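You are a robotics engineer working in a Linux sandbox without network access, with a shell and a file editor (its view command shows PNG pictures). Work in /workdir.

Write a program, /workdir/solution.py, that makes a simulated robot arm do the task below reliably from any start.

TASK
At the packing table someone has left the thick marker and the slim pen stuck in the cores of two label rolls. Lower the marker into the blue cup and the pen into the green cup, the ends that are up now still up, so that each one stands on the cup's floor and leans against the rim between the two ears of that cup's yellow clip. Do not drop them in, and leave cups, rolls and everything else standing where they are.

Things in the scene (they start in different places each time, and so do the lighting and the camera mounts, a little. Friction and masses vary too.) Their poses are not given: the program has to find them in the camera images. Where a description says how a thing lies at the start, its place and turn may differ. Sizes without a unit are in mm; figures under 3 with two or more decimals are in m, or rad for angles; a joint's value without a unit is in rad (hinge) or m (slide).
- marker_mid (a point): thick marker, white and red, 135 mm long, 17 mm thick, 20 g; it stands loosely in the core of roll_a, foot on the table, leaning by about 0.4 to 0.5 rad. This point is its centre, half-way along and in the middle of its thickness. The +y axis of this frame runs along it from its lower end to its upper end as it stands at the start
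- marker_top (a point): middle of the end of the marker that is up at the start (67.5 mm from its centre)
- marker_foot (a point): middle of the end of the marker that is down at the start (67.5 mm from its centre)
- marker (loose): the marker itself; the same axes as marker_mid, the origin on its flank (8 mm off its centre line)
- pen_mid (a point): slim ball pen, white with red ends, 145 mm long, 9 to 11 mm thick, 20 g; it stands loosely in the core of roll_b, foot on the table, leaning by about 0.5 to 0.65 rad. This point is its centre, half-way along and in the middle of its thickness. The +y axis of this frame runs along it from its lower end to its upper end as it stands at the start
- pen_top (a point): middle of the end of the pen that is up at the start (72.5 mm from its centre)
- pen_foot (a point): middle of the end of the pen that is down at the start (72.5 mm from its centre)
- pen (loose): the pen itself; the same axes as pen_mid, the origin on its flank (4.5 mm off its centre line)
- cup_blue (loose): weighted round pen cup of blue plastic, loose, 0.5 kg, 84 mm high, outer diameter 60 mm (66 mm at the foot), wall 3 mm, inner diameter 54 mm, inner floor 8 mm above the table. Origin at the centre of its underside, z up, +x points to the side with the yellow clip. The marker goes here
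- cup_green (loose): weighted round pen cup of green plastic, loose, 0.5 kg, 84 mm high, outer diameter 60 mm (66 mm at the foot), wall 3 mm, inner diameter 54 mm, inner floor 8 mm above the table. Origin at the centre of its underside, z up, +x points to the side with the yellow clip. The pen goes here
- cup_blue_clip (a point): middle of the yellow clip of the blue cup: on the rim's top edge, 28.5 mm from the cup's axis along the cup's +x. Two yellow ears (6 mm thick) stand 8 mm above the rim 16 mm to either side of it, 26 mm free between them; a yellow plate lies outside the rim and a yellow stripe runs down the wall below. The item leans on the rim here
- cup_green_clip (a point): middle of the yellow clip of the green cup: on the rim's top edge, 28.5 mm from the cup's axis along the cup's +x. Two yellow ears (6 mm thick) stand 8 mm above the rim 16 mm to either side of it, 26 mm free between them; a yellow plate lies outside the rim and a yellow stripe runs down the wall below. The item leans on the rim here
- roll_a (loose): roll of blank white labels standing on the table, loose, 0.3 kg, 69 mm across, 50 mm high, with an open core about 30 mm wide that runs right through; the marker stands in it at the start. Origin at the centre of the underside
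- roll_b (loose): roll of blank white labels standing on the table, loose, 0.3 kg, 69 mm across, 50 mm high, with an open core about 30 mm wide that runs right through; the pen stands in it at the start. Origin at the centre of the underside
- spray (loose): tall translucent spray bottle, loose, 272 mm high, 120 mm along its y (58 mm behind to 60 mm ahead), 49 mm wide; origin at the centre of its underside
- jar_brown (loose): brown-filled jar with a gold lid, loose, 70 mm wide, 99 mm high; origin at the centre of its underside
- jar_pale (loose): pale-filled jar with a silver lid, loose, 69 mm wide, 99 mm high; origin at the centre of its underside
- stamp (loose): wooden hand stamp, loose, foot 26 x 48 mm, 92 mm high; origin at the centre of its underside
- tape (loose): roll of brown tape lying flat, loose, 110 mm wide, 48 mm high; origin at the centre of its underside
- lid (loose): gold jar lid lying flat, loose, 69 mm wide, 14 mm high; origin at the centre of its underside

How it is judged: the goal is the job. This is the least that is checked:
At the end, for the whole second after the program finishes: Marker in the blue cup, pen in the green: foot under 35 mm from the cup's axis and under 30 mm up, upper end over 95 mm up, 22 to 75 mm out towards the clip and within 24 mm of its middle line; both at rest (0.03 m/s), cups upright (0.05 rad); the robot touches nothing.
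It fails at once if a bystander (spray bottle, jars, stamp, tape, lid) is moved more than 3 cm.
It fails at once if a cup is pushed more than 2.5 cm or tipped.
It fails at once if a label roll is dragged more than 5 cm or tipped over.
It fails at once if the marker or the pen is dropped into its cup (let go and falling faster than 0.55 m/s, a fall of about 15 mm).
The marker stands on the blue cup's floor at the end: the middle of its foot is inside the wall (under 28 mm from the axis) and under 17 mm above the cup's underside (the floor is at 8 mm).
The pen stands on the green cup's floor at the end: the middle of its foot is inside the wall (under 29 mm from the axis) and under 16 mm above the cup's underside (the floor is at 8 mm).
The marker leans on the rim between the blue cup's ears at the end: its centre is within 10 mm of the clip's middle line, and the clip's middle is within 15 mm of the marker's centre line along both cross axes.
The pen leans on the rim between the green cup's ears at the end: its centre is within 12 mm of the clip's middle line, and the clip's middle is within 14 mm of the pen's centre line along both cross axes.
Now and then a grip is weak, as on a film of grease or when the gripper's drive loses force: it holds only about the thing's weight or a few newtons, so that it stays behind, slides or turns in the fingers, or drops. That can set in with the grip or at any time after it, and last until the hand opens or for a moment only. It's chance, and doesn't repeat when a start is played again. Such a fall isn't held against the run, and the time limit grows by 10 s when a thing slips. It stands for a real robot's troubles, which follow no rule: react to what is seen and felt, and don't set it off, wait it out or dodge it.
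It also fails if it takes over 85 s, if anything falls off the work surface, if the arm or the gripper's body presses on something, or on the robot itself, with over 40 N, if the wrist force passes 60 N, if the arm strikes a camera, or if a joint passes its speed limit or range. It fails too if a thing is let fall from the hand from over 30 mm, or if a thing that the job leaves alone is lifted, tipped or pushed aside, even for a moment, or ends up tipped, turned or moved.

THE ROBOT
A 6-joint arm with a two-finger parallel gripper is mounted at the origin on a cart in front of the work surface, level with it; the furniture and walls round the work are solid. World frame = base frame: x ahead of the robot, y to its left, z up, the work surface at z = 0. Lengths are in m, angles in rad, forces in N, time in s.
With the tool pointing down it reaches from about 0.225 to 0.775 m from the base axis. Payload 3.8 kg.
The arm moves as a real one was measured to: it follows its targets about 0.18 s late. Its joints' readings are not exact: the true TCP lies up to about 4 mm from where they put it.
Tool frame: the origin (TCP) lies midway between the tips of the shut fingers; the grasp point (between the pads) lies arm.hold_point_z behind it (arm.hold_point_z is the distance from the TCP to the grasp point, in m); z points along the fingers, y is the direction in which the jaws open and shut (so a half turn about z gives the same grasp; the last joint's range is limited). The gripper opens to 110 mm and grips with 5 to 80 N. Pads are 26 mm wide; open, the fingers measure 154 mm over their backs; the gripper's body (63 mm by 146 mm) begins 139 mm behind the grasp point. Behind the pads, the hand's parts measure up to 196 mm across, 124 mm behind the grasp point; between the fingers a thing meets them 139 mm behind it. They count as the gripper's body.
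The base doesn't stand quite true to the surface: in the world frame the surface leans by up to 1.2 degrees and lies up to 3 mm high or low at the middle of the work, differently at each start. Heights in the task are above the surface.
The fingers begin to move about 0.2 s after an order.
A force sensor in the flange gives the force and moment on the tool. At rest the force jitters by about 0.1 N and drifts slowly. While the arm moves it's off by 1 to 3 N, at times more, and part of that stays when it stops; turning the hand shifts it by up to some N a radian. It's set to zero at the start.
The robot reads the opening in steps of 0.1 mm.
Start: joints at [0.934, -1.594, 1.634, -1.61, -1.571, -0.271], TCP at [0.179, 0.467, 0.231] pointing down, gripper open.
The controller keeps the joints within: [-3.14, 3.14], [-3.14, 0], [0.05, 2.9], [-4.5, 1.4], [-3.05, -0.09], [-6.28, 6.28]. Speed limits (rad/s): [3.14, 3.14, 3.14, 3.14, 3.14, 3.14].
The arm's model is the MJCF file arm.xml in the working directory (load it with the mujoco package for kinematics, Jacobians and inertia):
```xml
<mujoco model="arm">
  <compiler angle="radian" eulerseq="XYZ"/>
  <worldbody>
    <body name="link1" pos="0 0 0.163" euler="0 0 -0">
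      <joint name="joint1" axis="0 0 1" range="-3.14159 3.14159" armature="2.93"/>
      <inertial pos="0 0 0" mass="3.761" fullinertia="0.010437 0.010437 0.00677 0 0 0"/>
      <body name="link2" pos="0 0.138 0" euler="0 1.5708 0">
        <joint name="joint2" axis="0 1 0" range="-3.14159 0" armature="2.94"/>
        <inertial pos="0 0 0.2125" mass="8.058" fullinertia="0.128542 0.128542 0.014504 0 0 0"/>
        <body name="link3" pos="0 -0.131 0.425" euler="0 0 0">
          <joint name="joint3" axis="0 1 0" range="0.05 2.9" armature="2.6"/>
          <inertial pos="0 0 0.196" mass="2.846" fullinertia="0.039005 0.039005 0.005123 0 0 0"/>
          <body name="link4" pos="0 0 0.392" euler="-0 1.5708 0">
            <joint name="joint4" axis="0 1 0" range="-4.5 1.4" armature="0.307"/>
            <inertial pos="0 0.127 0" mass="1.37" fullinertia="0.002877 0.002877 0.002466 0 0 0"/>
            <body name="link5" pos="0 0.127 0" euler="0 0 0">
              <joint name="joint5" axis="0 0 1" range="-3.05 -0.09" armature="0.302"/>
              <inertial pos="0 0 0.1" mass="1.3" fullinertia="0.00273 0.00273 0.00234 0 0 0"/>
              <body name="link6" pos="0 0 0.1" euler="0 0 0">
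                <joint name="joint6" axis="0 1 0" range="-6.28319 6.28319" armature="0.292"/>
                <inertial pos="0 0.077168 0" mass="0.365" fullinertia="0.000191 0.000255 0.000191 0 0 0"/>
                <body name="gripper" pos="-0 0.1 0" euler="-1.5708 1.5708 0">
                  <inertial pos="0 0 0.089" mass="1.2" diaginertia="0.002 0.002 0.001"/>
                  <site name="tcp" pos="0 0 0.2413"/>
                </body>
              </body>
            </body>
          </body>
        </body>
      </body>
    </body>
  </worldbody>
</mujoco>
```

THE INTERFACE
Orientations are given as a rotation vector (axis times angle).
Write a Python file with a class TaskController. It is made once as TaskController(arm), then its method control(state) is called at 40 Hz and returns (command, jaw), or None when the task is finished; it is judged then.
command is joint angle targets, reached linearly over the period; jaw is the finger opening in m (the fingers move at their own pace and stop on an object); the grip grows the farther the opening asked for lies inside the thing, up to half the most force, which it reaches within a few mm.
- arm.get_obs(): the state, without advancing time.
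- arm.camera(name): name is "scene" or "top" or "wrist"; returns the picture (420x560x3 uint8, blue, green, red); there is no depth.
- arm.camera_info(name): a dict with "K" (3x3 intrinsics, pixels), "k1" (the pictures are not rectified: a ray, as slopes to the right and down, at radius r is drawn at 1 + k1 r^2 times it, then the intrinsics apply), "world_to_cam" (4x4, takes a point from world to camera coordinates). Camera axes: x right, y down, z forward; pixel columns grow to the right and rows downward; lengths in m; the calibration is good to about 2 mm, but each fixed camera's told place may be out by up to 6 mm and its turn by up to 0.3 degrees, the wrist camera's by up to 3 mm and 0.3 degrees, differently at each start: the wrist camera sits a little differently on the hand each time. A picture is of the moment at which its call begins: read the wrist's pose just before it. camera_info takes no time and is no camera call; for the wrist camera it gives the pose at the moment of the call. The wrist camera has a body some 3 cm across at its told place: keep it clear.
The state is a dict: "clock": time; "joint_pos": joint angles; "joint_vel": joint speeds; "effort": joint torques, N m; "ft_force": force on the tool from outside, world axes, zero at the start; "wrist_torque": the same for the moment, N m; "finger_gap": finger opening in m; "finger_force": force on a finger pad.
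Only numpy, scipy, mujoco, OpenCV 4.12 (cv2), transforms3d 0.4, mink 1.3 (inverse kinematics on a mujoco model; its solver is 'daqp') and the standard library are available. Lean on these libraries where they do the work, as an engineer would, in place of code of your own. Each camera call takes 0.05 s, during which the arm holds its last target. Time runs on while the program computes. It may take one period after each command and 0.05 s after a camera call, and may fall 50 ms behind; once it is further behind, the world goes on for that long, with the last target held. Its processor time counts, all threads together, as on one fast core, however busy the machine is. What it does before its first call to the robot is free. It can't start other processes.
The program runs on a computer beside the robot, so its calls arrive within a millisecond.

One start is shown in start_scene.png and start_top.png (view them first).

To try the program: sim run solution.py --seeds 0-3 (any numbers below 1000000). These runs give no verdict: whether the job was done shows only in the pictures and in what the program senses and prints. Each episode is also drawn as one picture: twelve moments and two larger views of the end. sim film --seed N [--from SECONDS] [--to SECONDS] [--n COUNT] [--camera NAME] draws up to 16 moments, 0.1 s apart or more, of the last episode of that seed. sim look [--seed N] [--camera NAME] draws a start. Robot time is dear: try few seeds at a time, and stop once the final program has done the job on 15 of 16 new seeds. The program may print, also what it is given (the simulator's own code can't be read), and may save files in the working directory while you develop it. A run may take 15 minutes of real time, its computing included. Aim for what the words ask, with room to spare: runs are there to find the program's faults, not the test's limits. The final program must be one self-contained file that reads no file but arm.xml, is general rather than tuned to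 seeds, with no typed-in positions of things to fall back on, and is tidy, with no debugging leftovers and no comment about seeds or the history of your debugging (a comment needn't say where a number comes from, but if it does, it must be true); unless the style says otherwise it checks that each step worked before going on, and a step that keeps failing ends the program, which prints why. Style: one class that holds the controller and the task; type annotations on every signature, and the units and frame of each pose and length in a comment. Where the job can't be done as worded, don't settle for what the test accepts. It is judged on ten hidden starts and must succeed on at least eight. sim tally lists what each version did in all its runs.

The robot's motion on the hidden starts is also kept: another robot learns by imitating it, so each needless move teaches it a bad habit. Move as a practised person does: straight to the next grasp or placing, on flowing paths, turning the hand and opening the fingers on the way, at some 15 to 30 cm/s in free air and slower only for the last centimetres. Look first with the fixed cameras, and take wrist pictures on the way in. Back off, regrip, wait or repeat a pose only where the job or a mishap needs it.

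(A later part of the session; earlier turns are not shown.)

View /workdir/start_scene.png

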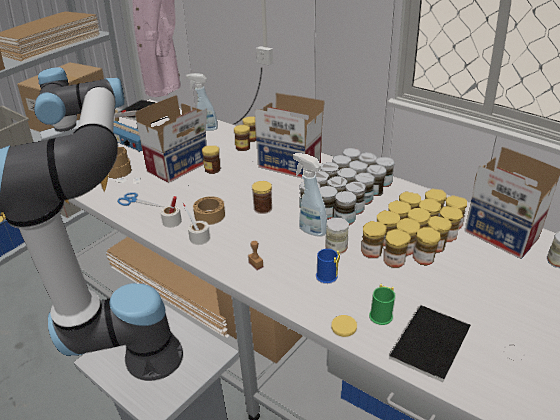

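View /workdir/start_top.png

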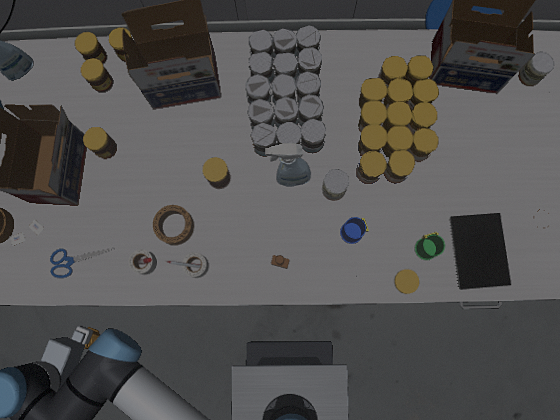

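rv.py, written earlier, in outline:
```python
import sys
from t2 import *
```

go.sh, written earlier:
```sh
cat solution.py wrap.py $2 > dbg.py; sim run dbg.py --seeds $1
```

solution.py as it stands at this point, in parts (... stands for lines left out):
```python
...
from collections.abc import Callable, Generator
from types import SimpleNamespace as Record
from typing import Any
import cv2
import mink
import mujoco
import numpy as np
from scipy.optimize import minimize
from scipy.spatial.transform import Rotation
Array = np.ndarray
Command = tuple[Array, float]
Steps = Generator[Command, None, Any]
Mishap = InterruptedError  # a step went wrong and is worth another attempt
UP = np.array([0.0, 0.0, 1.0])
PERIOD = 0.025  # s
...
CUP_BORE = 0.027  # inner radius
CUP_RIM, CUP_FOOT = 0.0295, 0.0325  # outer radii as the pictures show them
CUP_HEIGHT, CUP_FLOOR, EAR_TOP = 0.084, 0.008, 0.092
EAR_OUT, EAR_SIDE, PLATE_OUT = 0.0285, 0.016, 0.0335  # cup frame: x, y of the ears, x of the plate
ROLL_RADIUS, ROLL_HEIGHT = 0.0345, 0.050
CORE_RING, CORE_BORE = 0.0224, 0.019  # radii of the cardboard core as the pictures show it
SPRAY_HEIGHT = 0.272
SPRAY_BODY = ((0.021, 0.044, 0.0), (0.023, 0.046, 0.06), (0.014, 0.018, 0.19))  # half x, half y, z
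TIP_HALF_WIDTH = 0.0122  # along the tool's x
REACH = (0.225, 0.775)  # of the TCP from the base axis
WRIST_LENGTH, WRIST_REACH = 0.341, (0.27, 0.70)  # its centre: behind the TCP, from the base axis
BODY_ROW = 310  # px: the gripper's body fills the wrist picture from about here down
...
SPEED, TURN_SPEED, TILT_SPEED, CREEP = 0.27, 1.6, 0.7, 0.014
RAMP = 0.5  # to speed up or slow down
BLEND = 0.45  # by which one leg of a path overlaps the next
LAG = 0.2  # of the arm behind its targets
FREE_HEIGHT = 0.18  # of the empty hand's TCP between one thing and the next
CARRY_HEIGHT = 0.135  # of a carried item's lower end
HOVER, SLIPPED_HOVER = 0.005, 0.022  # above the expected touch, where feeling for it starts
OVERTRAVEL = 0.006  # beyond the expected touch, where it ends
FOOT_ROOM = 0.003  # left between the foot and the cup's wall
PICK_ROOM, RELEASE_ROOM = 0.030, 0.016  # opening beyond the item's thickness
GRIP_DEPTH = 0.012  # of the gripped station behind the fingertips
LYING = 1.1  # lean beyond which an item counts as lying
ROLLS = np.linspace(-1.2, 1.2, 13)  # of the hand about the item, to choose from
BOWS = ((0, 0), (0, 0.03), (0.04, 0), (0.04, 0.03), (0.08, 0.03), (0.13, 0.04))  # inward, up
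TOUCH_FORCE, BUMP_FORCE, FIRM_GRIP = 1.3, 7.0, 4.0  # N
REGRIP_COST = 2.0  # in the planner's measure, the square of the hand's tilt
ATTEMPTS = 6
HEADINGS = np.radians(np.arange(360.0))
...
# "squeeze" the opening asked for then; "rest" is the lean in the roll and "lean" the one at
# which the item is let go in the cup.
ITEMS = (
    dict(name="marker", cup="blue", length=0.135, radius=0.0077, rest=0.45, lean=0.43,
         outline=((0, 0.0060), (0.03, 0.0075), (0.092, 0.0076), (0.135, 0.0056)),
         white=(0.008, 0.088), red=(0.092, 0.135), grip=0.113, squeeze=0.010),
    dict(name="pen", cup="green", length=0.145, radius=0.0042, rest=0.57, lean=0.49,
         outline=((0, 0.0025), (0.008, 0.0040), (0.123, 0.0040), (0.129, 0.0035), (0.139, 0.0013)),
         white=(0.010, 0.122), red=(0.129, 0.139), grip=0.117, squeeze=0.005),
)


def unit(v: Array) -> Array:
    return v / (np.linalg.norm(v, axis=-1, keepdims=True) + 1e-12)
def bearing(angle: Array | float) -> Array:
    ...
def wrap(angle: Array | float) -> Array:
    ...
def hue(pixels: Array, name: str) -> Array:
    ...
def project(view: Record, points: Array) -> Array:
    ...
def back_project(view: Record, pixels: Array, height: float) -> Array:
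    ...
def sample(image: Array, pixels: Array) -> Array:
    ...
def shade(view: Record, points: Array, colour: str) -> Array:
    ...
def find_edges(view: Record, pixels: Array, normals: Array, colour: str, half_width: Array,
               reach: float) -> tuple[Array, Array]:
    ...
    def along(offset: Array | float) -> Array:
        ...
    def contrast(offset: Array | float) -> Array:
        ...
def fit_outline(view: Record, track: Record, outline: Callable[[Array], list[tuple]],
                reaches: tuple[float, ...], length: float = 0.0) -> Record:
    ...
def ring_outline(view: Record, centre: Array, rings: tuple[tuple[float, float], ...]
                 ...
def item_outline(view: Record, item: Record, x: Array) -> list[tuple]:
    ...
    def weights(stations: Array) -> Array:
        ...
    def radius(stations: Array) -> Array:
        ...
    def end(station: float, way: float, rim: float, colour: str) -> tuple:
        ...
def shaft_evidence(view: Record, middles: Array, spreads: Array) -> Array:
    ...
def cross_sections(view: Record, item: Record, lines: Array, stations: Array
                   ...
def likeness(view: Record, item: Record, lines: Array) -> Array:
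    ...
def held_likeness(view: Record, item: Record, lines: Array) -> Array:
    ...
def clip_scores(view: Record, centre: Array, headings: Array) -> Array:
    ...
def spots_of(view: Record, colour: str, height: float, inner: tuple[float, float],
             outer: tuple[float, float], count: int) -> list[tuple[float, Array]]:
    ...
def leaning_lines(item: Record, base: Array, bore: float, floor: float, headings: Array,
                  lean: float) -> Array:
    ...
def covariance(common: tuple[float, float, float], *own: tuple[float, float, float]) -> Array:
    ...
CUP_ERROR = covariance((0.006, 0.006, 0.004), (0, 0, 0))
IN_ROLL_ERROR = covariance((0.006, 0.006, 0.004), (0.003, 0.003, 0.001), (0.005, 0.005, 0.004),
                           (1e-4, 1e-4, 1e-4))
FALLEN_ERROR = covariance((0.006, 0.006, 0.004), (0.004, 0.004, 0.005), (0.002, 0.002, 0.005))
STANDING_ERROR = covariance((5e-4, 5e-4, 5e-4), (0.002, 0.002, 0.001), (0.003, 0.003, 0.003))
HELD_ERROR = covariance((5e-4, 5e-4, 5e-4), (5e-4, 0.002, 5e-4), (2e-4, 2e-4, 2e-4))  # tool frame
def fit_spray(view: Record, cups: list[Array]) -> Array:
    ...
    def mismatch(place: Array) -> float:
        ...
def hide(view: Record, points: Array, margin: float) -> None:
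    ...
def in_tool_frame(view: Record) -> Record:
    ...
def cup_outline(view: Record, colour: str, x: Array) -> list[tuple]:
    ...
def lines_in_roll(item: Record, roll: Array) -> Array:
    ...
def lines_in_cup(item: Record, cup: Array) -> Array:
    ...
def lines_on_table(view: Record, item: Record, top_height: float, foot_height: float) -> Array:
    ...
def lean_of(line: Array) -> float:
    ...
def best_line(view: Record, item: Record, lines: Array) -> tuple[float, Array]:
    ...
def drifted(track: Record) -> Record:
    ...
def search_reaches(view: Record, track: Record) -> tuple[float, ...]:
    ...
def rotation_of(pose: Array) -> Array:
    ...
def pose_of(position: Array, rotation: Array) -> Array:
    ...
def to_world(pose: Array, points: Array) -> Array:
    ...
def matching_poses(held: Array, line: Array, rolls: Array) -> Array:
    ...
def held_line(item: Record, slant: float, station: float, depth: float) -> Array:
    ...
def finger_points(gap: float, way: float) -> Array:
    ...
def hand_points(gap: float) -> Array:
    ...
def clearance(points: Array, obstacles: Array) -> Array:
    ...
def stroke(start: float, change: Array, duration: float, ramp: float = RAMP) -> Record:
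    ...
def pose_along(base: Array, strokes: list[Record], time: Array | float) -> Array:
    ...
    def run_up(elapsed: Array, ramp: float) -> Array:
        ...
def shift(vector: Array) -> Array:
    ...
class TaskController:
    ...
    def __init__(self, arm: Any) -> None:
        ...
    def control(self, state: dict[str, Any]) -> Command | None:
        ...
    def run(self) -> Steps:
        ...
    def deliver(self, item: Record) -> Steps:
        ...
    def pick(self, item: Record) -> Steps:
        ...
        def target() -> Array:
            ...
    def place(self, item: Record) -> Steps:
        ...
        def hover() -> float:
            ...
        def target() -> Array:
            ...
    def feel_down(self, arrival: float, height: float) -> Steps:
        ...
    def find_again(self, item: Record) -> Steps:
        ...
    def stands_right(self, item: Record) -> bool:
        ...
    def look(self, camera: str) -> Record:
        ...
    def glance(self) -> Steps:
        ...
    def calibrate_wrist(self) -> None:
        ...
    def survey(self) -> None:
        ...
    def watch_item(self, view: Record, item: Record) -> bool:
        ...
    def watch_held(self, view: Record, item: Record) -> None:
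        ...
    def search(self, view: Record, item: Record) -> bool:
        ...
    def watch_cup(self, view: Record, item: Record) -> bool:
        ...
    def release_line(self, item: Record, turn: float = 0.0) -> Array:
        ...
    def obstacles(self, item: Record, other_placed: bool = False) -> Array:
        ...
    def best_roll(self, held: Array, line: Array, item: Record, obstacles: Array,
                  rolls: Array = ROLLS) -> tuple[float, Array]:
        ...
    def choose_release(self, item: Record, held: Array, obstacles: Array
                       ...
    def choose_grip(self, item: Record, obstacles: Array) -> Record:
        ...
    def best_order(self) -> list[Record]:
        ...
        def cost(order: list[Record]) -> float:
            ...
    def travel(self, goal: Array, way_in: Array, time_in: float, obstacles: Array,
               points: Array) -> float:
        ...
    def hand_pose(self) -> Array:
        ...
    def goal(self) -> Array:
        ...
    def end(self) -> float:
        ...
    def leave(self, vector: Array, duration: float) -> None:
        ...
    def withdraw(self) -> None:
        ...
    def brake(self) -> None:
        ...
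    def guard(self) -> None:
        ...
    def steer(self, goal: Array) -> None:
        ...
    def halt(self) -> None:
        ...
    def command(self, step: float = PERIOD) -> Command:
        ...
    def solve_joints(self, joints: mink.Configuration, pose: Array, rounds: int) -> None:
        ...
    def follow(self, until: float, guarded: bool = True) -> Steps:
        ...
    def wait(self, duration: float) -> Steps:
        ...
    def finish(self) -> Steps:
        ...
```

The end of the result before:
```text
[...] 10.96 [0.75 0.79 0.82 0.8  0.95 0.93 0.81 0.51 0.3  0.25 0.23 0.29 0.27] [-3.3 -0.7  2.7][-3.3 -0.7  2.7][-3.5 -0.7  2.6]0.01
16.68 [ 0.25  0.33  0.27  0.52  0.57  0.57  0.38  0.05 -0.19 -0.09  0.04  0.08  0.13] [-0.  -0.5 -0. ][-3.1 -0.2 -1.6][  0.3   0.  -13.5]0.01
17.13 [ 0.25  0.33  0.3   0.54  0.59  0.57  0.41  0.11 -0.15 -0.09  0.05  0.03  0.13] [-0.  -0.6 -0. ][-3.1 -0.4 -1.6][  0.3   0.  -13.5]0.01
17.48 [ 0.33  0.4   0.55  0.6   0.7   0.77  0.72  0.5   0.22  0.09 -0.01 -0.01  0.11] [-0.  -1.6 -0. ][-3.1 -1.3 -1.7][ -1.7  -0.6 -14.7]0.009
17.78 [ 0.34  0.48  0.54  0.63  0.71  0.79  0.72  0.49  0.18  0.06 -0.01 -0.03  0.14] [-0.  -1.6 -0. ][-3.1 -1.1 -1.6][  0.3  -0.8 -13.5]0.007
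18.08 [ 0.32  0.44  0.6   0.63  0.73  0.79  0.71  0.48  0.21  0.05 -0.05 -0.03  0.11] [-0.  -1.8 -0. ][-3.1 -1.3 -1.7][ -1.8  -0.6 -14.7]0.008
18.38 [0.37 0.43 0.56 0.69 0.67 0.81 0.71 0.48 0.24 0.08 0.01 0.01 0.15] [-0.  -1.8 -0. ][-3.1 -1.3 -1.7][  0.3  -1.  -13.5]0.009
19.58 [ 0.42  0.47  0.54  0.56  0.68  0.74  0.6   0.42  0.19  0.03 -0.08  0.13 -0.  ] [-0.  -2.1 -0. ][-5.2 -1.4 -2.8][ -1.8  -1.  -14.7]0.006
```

```bash
cd /workdir; cat > t4.py <<'E'
from rv import *
log,pics,V,c=load(sys.argv[1]);A=[]
for p,v in zip(pics,V):
    if p['name']=='wrist' and p['obs']['finger_force']>1 and p['obs']['finger_gap']<.0085 and len(A)<8:
        it=c.items[1];h=p['items'][1].held.x;c.state=p['obs'];it.gripped=h;it.held=Record(x=h,P=HELD_ERROR);it.slipped=True;c.watch_held(v,it);t=in_tool_frame(v)
        A+=[draw(t,[],h,(298,178),45),draw(t,item_outline(t,it,it.held.x),it.held.x,(298,178),45)]
sheet(A)
E
python t4.py d/run_0.319_0.011.pk
```

View /workdir/pics/A.png

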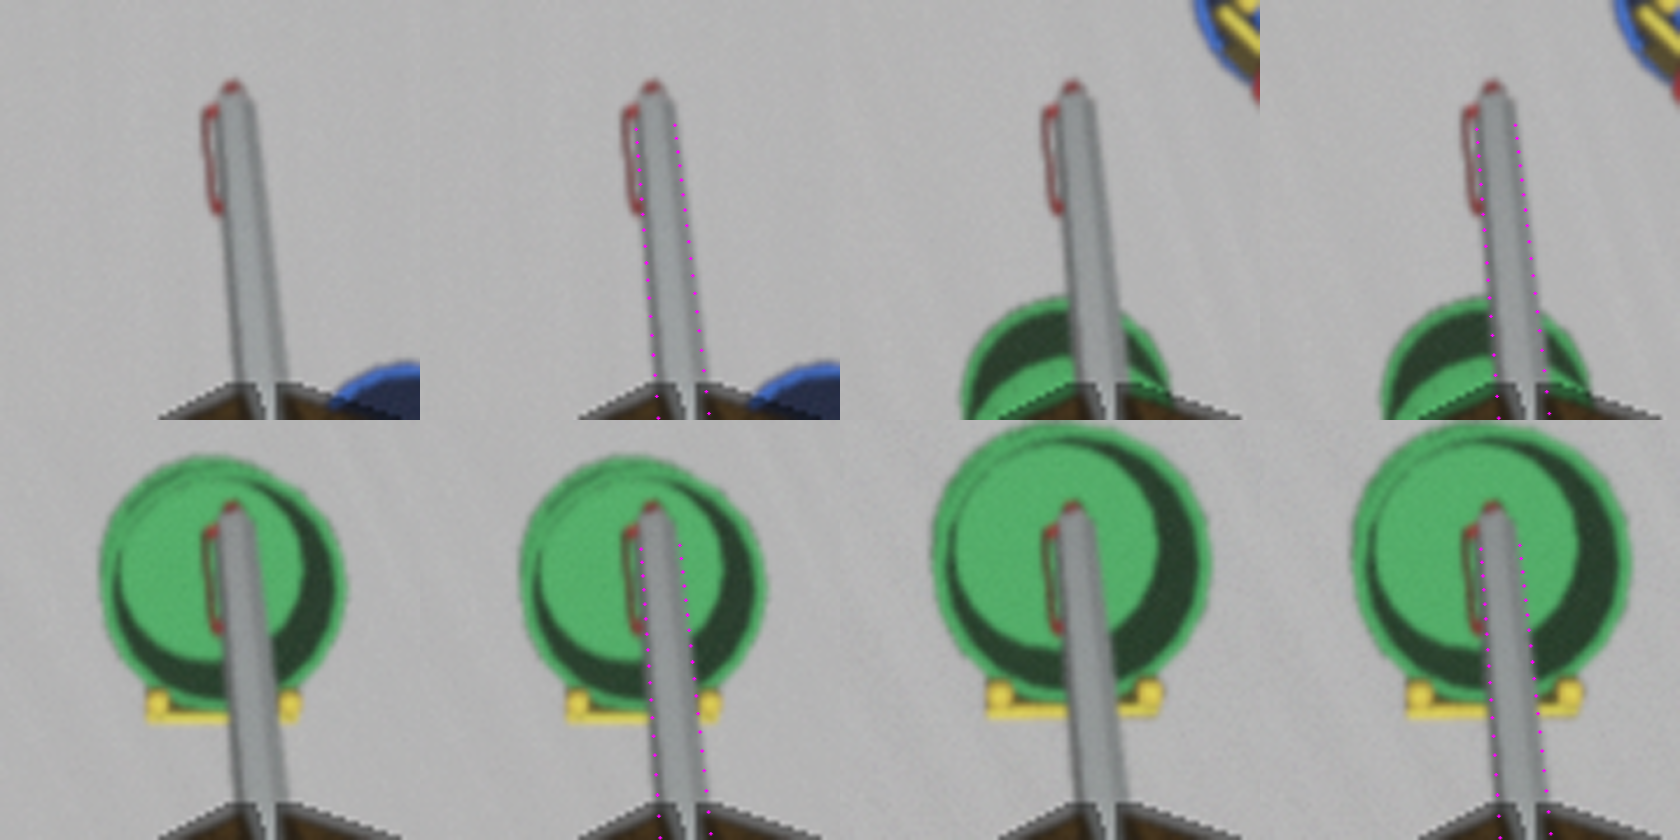

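```bash
cd /workdir; sed -i 's/outline=((0, 0.0025), (0.008, 0.0040), (0.123, 0.0040), (0.129, 0.0035)/outline=((0, 0.0025), (0.008, 0.0035), (0.123, 0.0038), (0.129, 0.0035)/' solution.py; python t2.py | head -12; sh go.sh 5-9; sim tally | tail -2
```

```text
0 [-1.6208 -0.4166  0.7317] [ 0.6673 -0.005  -0.0145] 0.740680478
1 [-1.1439 -3.1415  0.4489] [ 0.6801 -0.0188  0.096 ] 0.572333076
2 [-2.1832 -0.4882 -0.1705] [ 0.6602 -0.0156  0.0803] 0.5346244520000001
3 [ 0.053  -1.1835  1.3289] [ 0.6764 -0.0303 -0.0203] 0.556458616
4 [ 0.8074 -1.1713 -1.6861] [0.6891 0.0098 0.01  ] 0.5323974349999996
5 [ 2.1486 -0.4026 -0.6203] [ 0.6774  0.0515 -0.3689] 0.5571017529999995
6 [-0.2344 -0.2449  2.1172] [0.6878 0.0109 0.0054] 0.5487083439999996
7 [-0.2184 -1.7208  0.8664] [ 0.6694 -0.0067 -0.1183] 0.5642890399999994
seed 5: ran (18.55 s, 0.23 s of it while the program computed)
  peaks (forces smoothed over 0.04 s; joint_speed as a share of its limit): {'wrist_N': 4.99, 'joint_speed': 0.52}
  printed:
    d/run_0.277_-0.018.pk
    Done: both items stand in their cups and lean in the clips.
seed 6: ran (18.02 s, 0.17 s of it while the program computed)
  peaks (forces smoothed over 0.04 s; joint_speed as a share of its limit): {'wrist_N': 6.07, 'joint_speed': 0.55}
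  printed:
    d/run_0.304_-0.017.pk
    Done: both items stand in their cups and lean in the clips.
seed 7: ran (18.22 s, 0.2 s of it while the program computed)
  peaks (forces smoothed over 0.04 s; joint_speed as a share of its limit): {'wrist_N': 4.61, 'joint_speed': 0.49}
  printed:
    d/run_0.289_-0.005.pk
    12.6 s, marker: it has moved between the pads
    Done: both items stand in their cups and lean in the clips.
seed 8: ran (1.53 s, 0.13 s of it while the program computed)
  peaks (forces smoothed over 0.04 s; joint_speed as a share of its limit): {'wrist_N': 0.04, 'joint_speed': 0.0}
  printed:
    Stopped: the spray bottle is not to be seen
    d/run_0.286_0.015.pk
seed 9: stopped at 17.12 s: the force at the wrist passed 60 N (17.12 s, 0.23 s of it while the program computed)
  peaks (forces smoothed over 0.04 s; joint_speed as a share of its limit): {'wrist_N': 64.89, 'joint_speed': 0.56}
  printed:
    7.2 s, pen: it has moved between the pads
    d/run_0.292_0.011.pk
    11.4 s, pen: it is not seen to lean in the clip
    13.7 s, pen: it is not where it was expected
    16.9 s, pen: it is not where it was expected
seed 5 drawn, picture: /workdir/pics/film_20_5.png
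seed 6 drawn, picture: /workdir/pics/film_20_6.png
seed 7 drawn, picture: /workdir/pics/film_20_7.png
seed 9 drawn, picture: /workdir/pics/film_20_9.png
5 run
version 5, dbg.py: 5 runs, on seeds 5-9; peak wrist force 65 N, highest fall 68 mm, largest shift of a thing to be left alone 403 mm
The program as it stands hasn't run.
Traceback (most recent call last):
  File "/workdir/t2.py", line 21, in <module>
    a=Arm();a.d=d;a.o=d['obs'];c=TaskController(a);c.state=a.o;t=time.process_time();c.calibrate_wrist();c.survey();print(k,c.mount_error*1e3,c.spray,time.process_time()-t)
                                                                                                         ~~~~~~~~^^
  File "/workdir/solution.py", line 834, in survey
    self.spray = fit_spray(view, [cup.track.x[0] for cup in self.cups.values()])
                 ~~~~~~~~~^^^^^^^^^^^^^^^^^^^^^^^^^^^^^^^^^^^^^^^^^^^^^^^^^^^^^^
  File "/workdir/solution.py", line 395, in fit_spray
    raise RuntimeError("the spray bottle is not to be seen")
RuntimeError: the spray bottle is not to be seen
```

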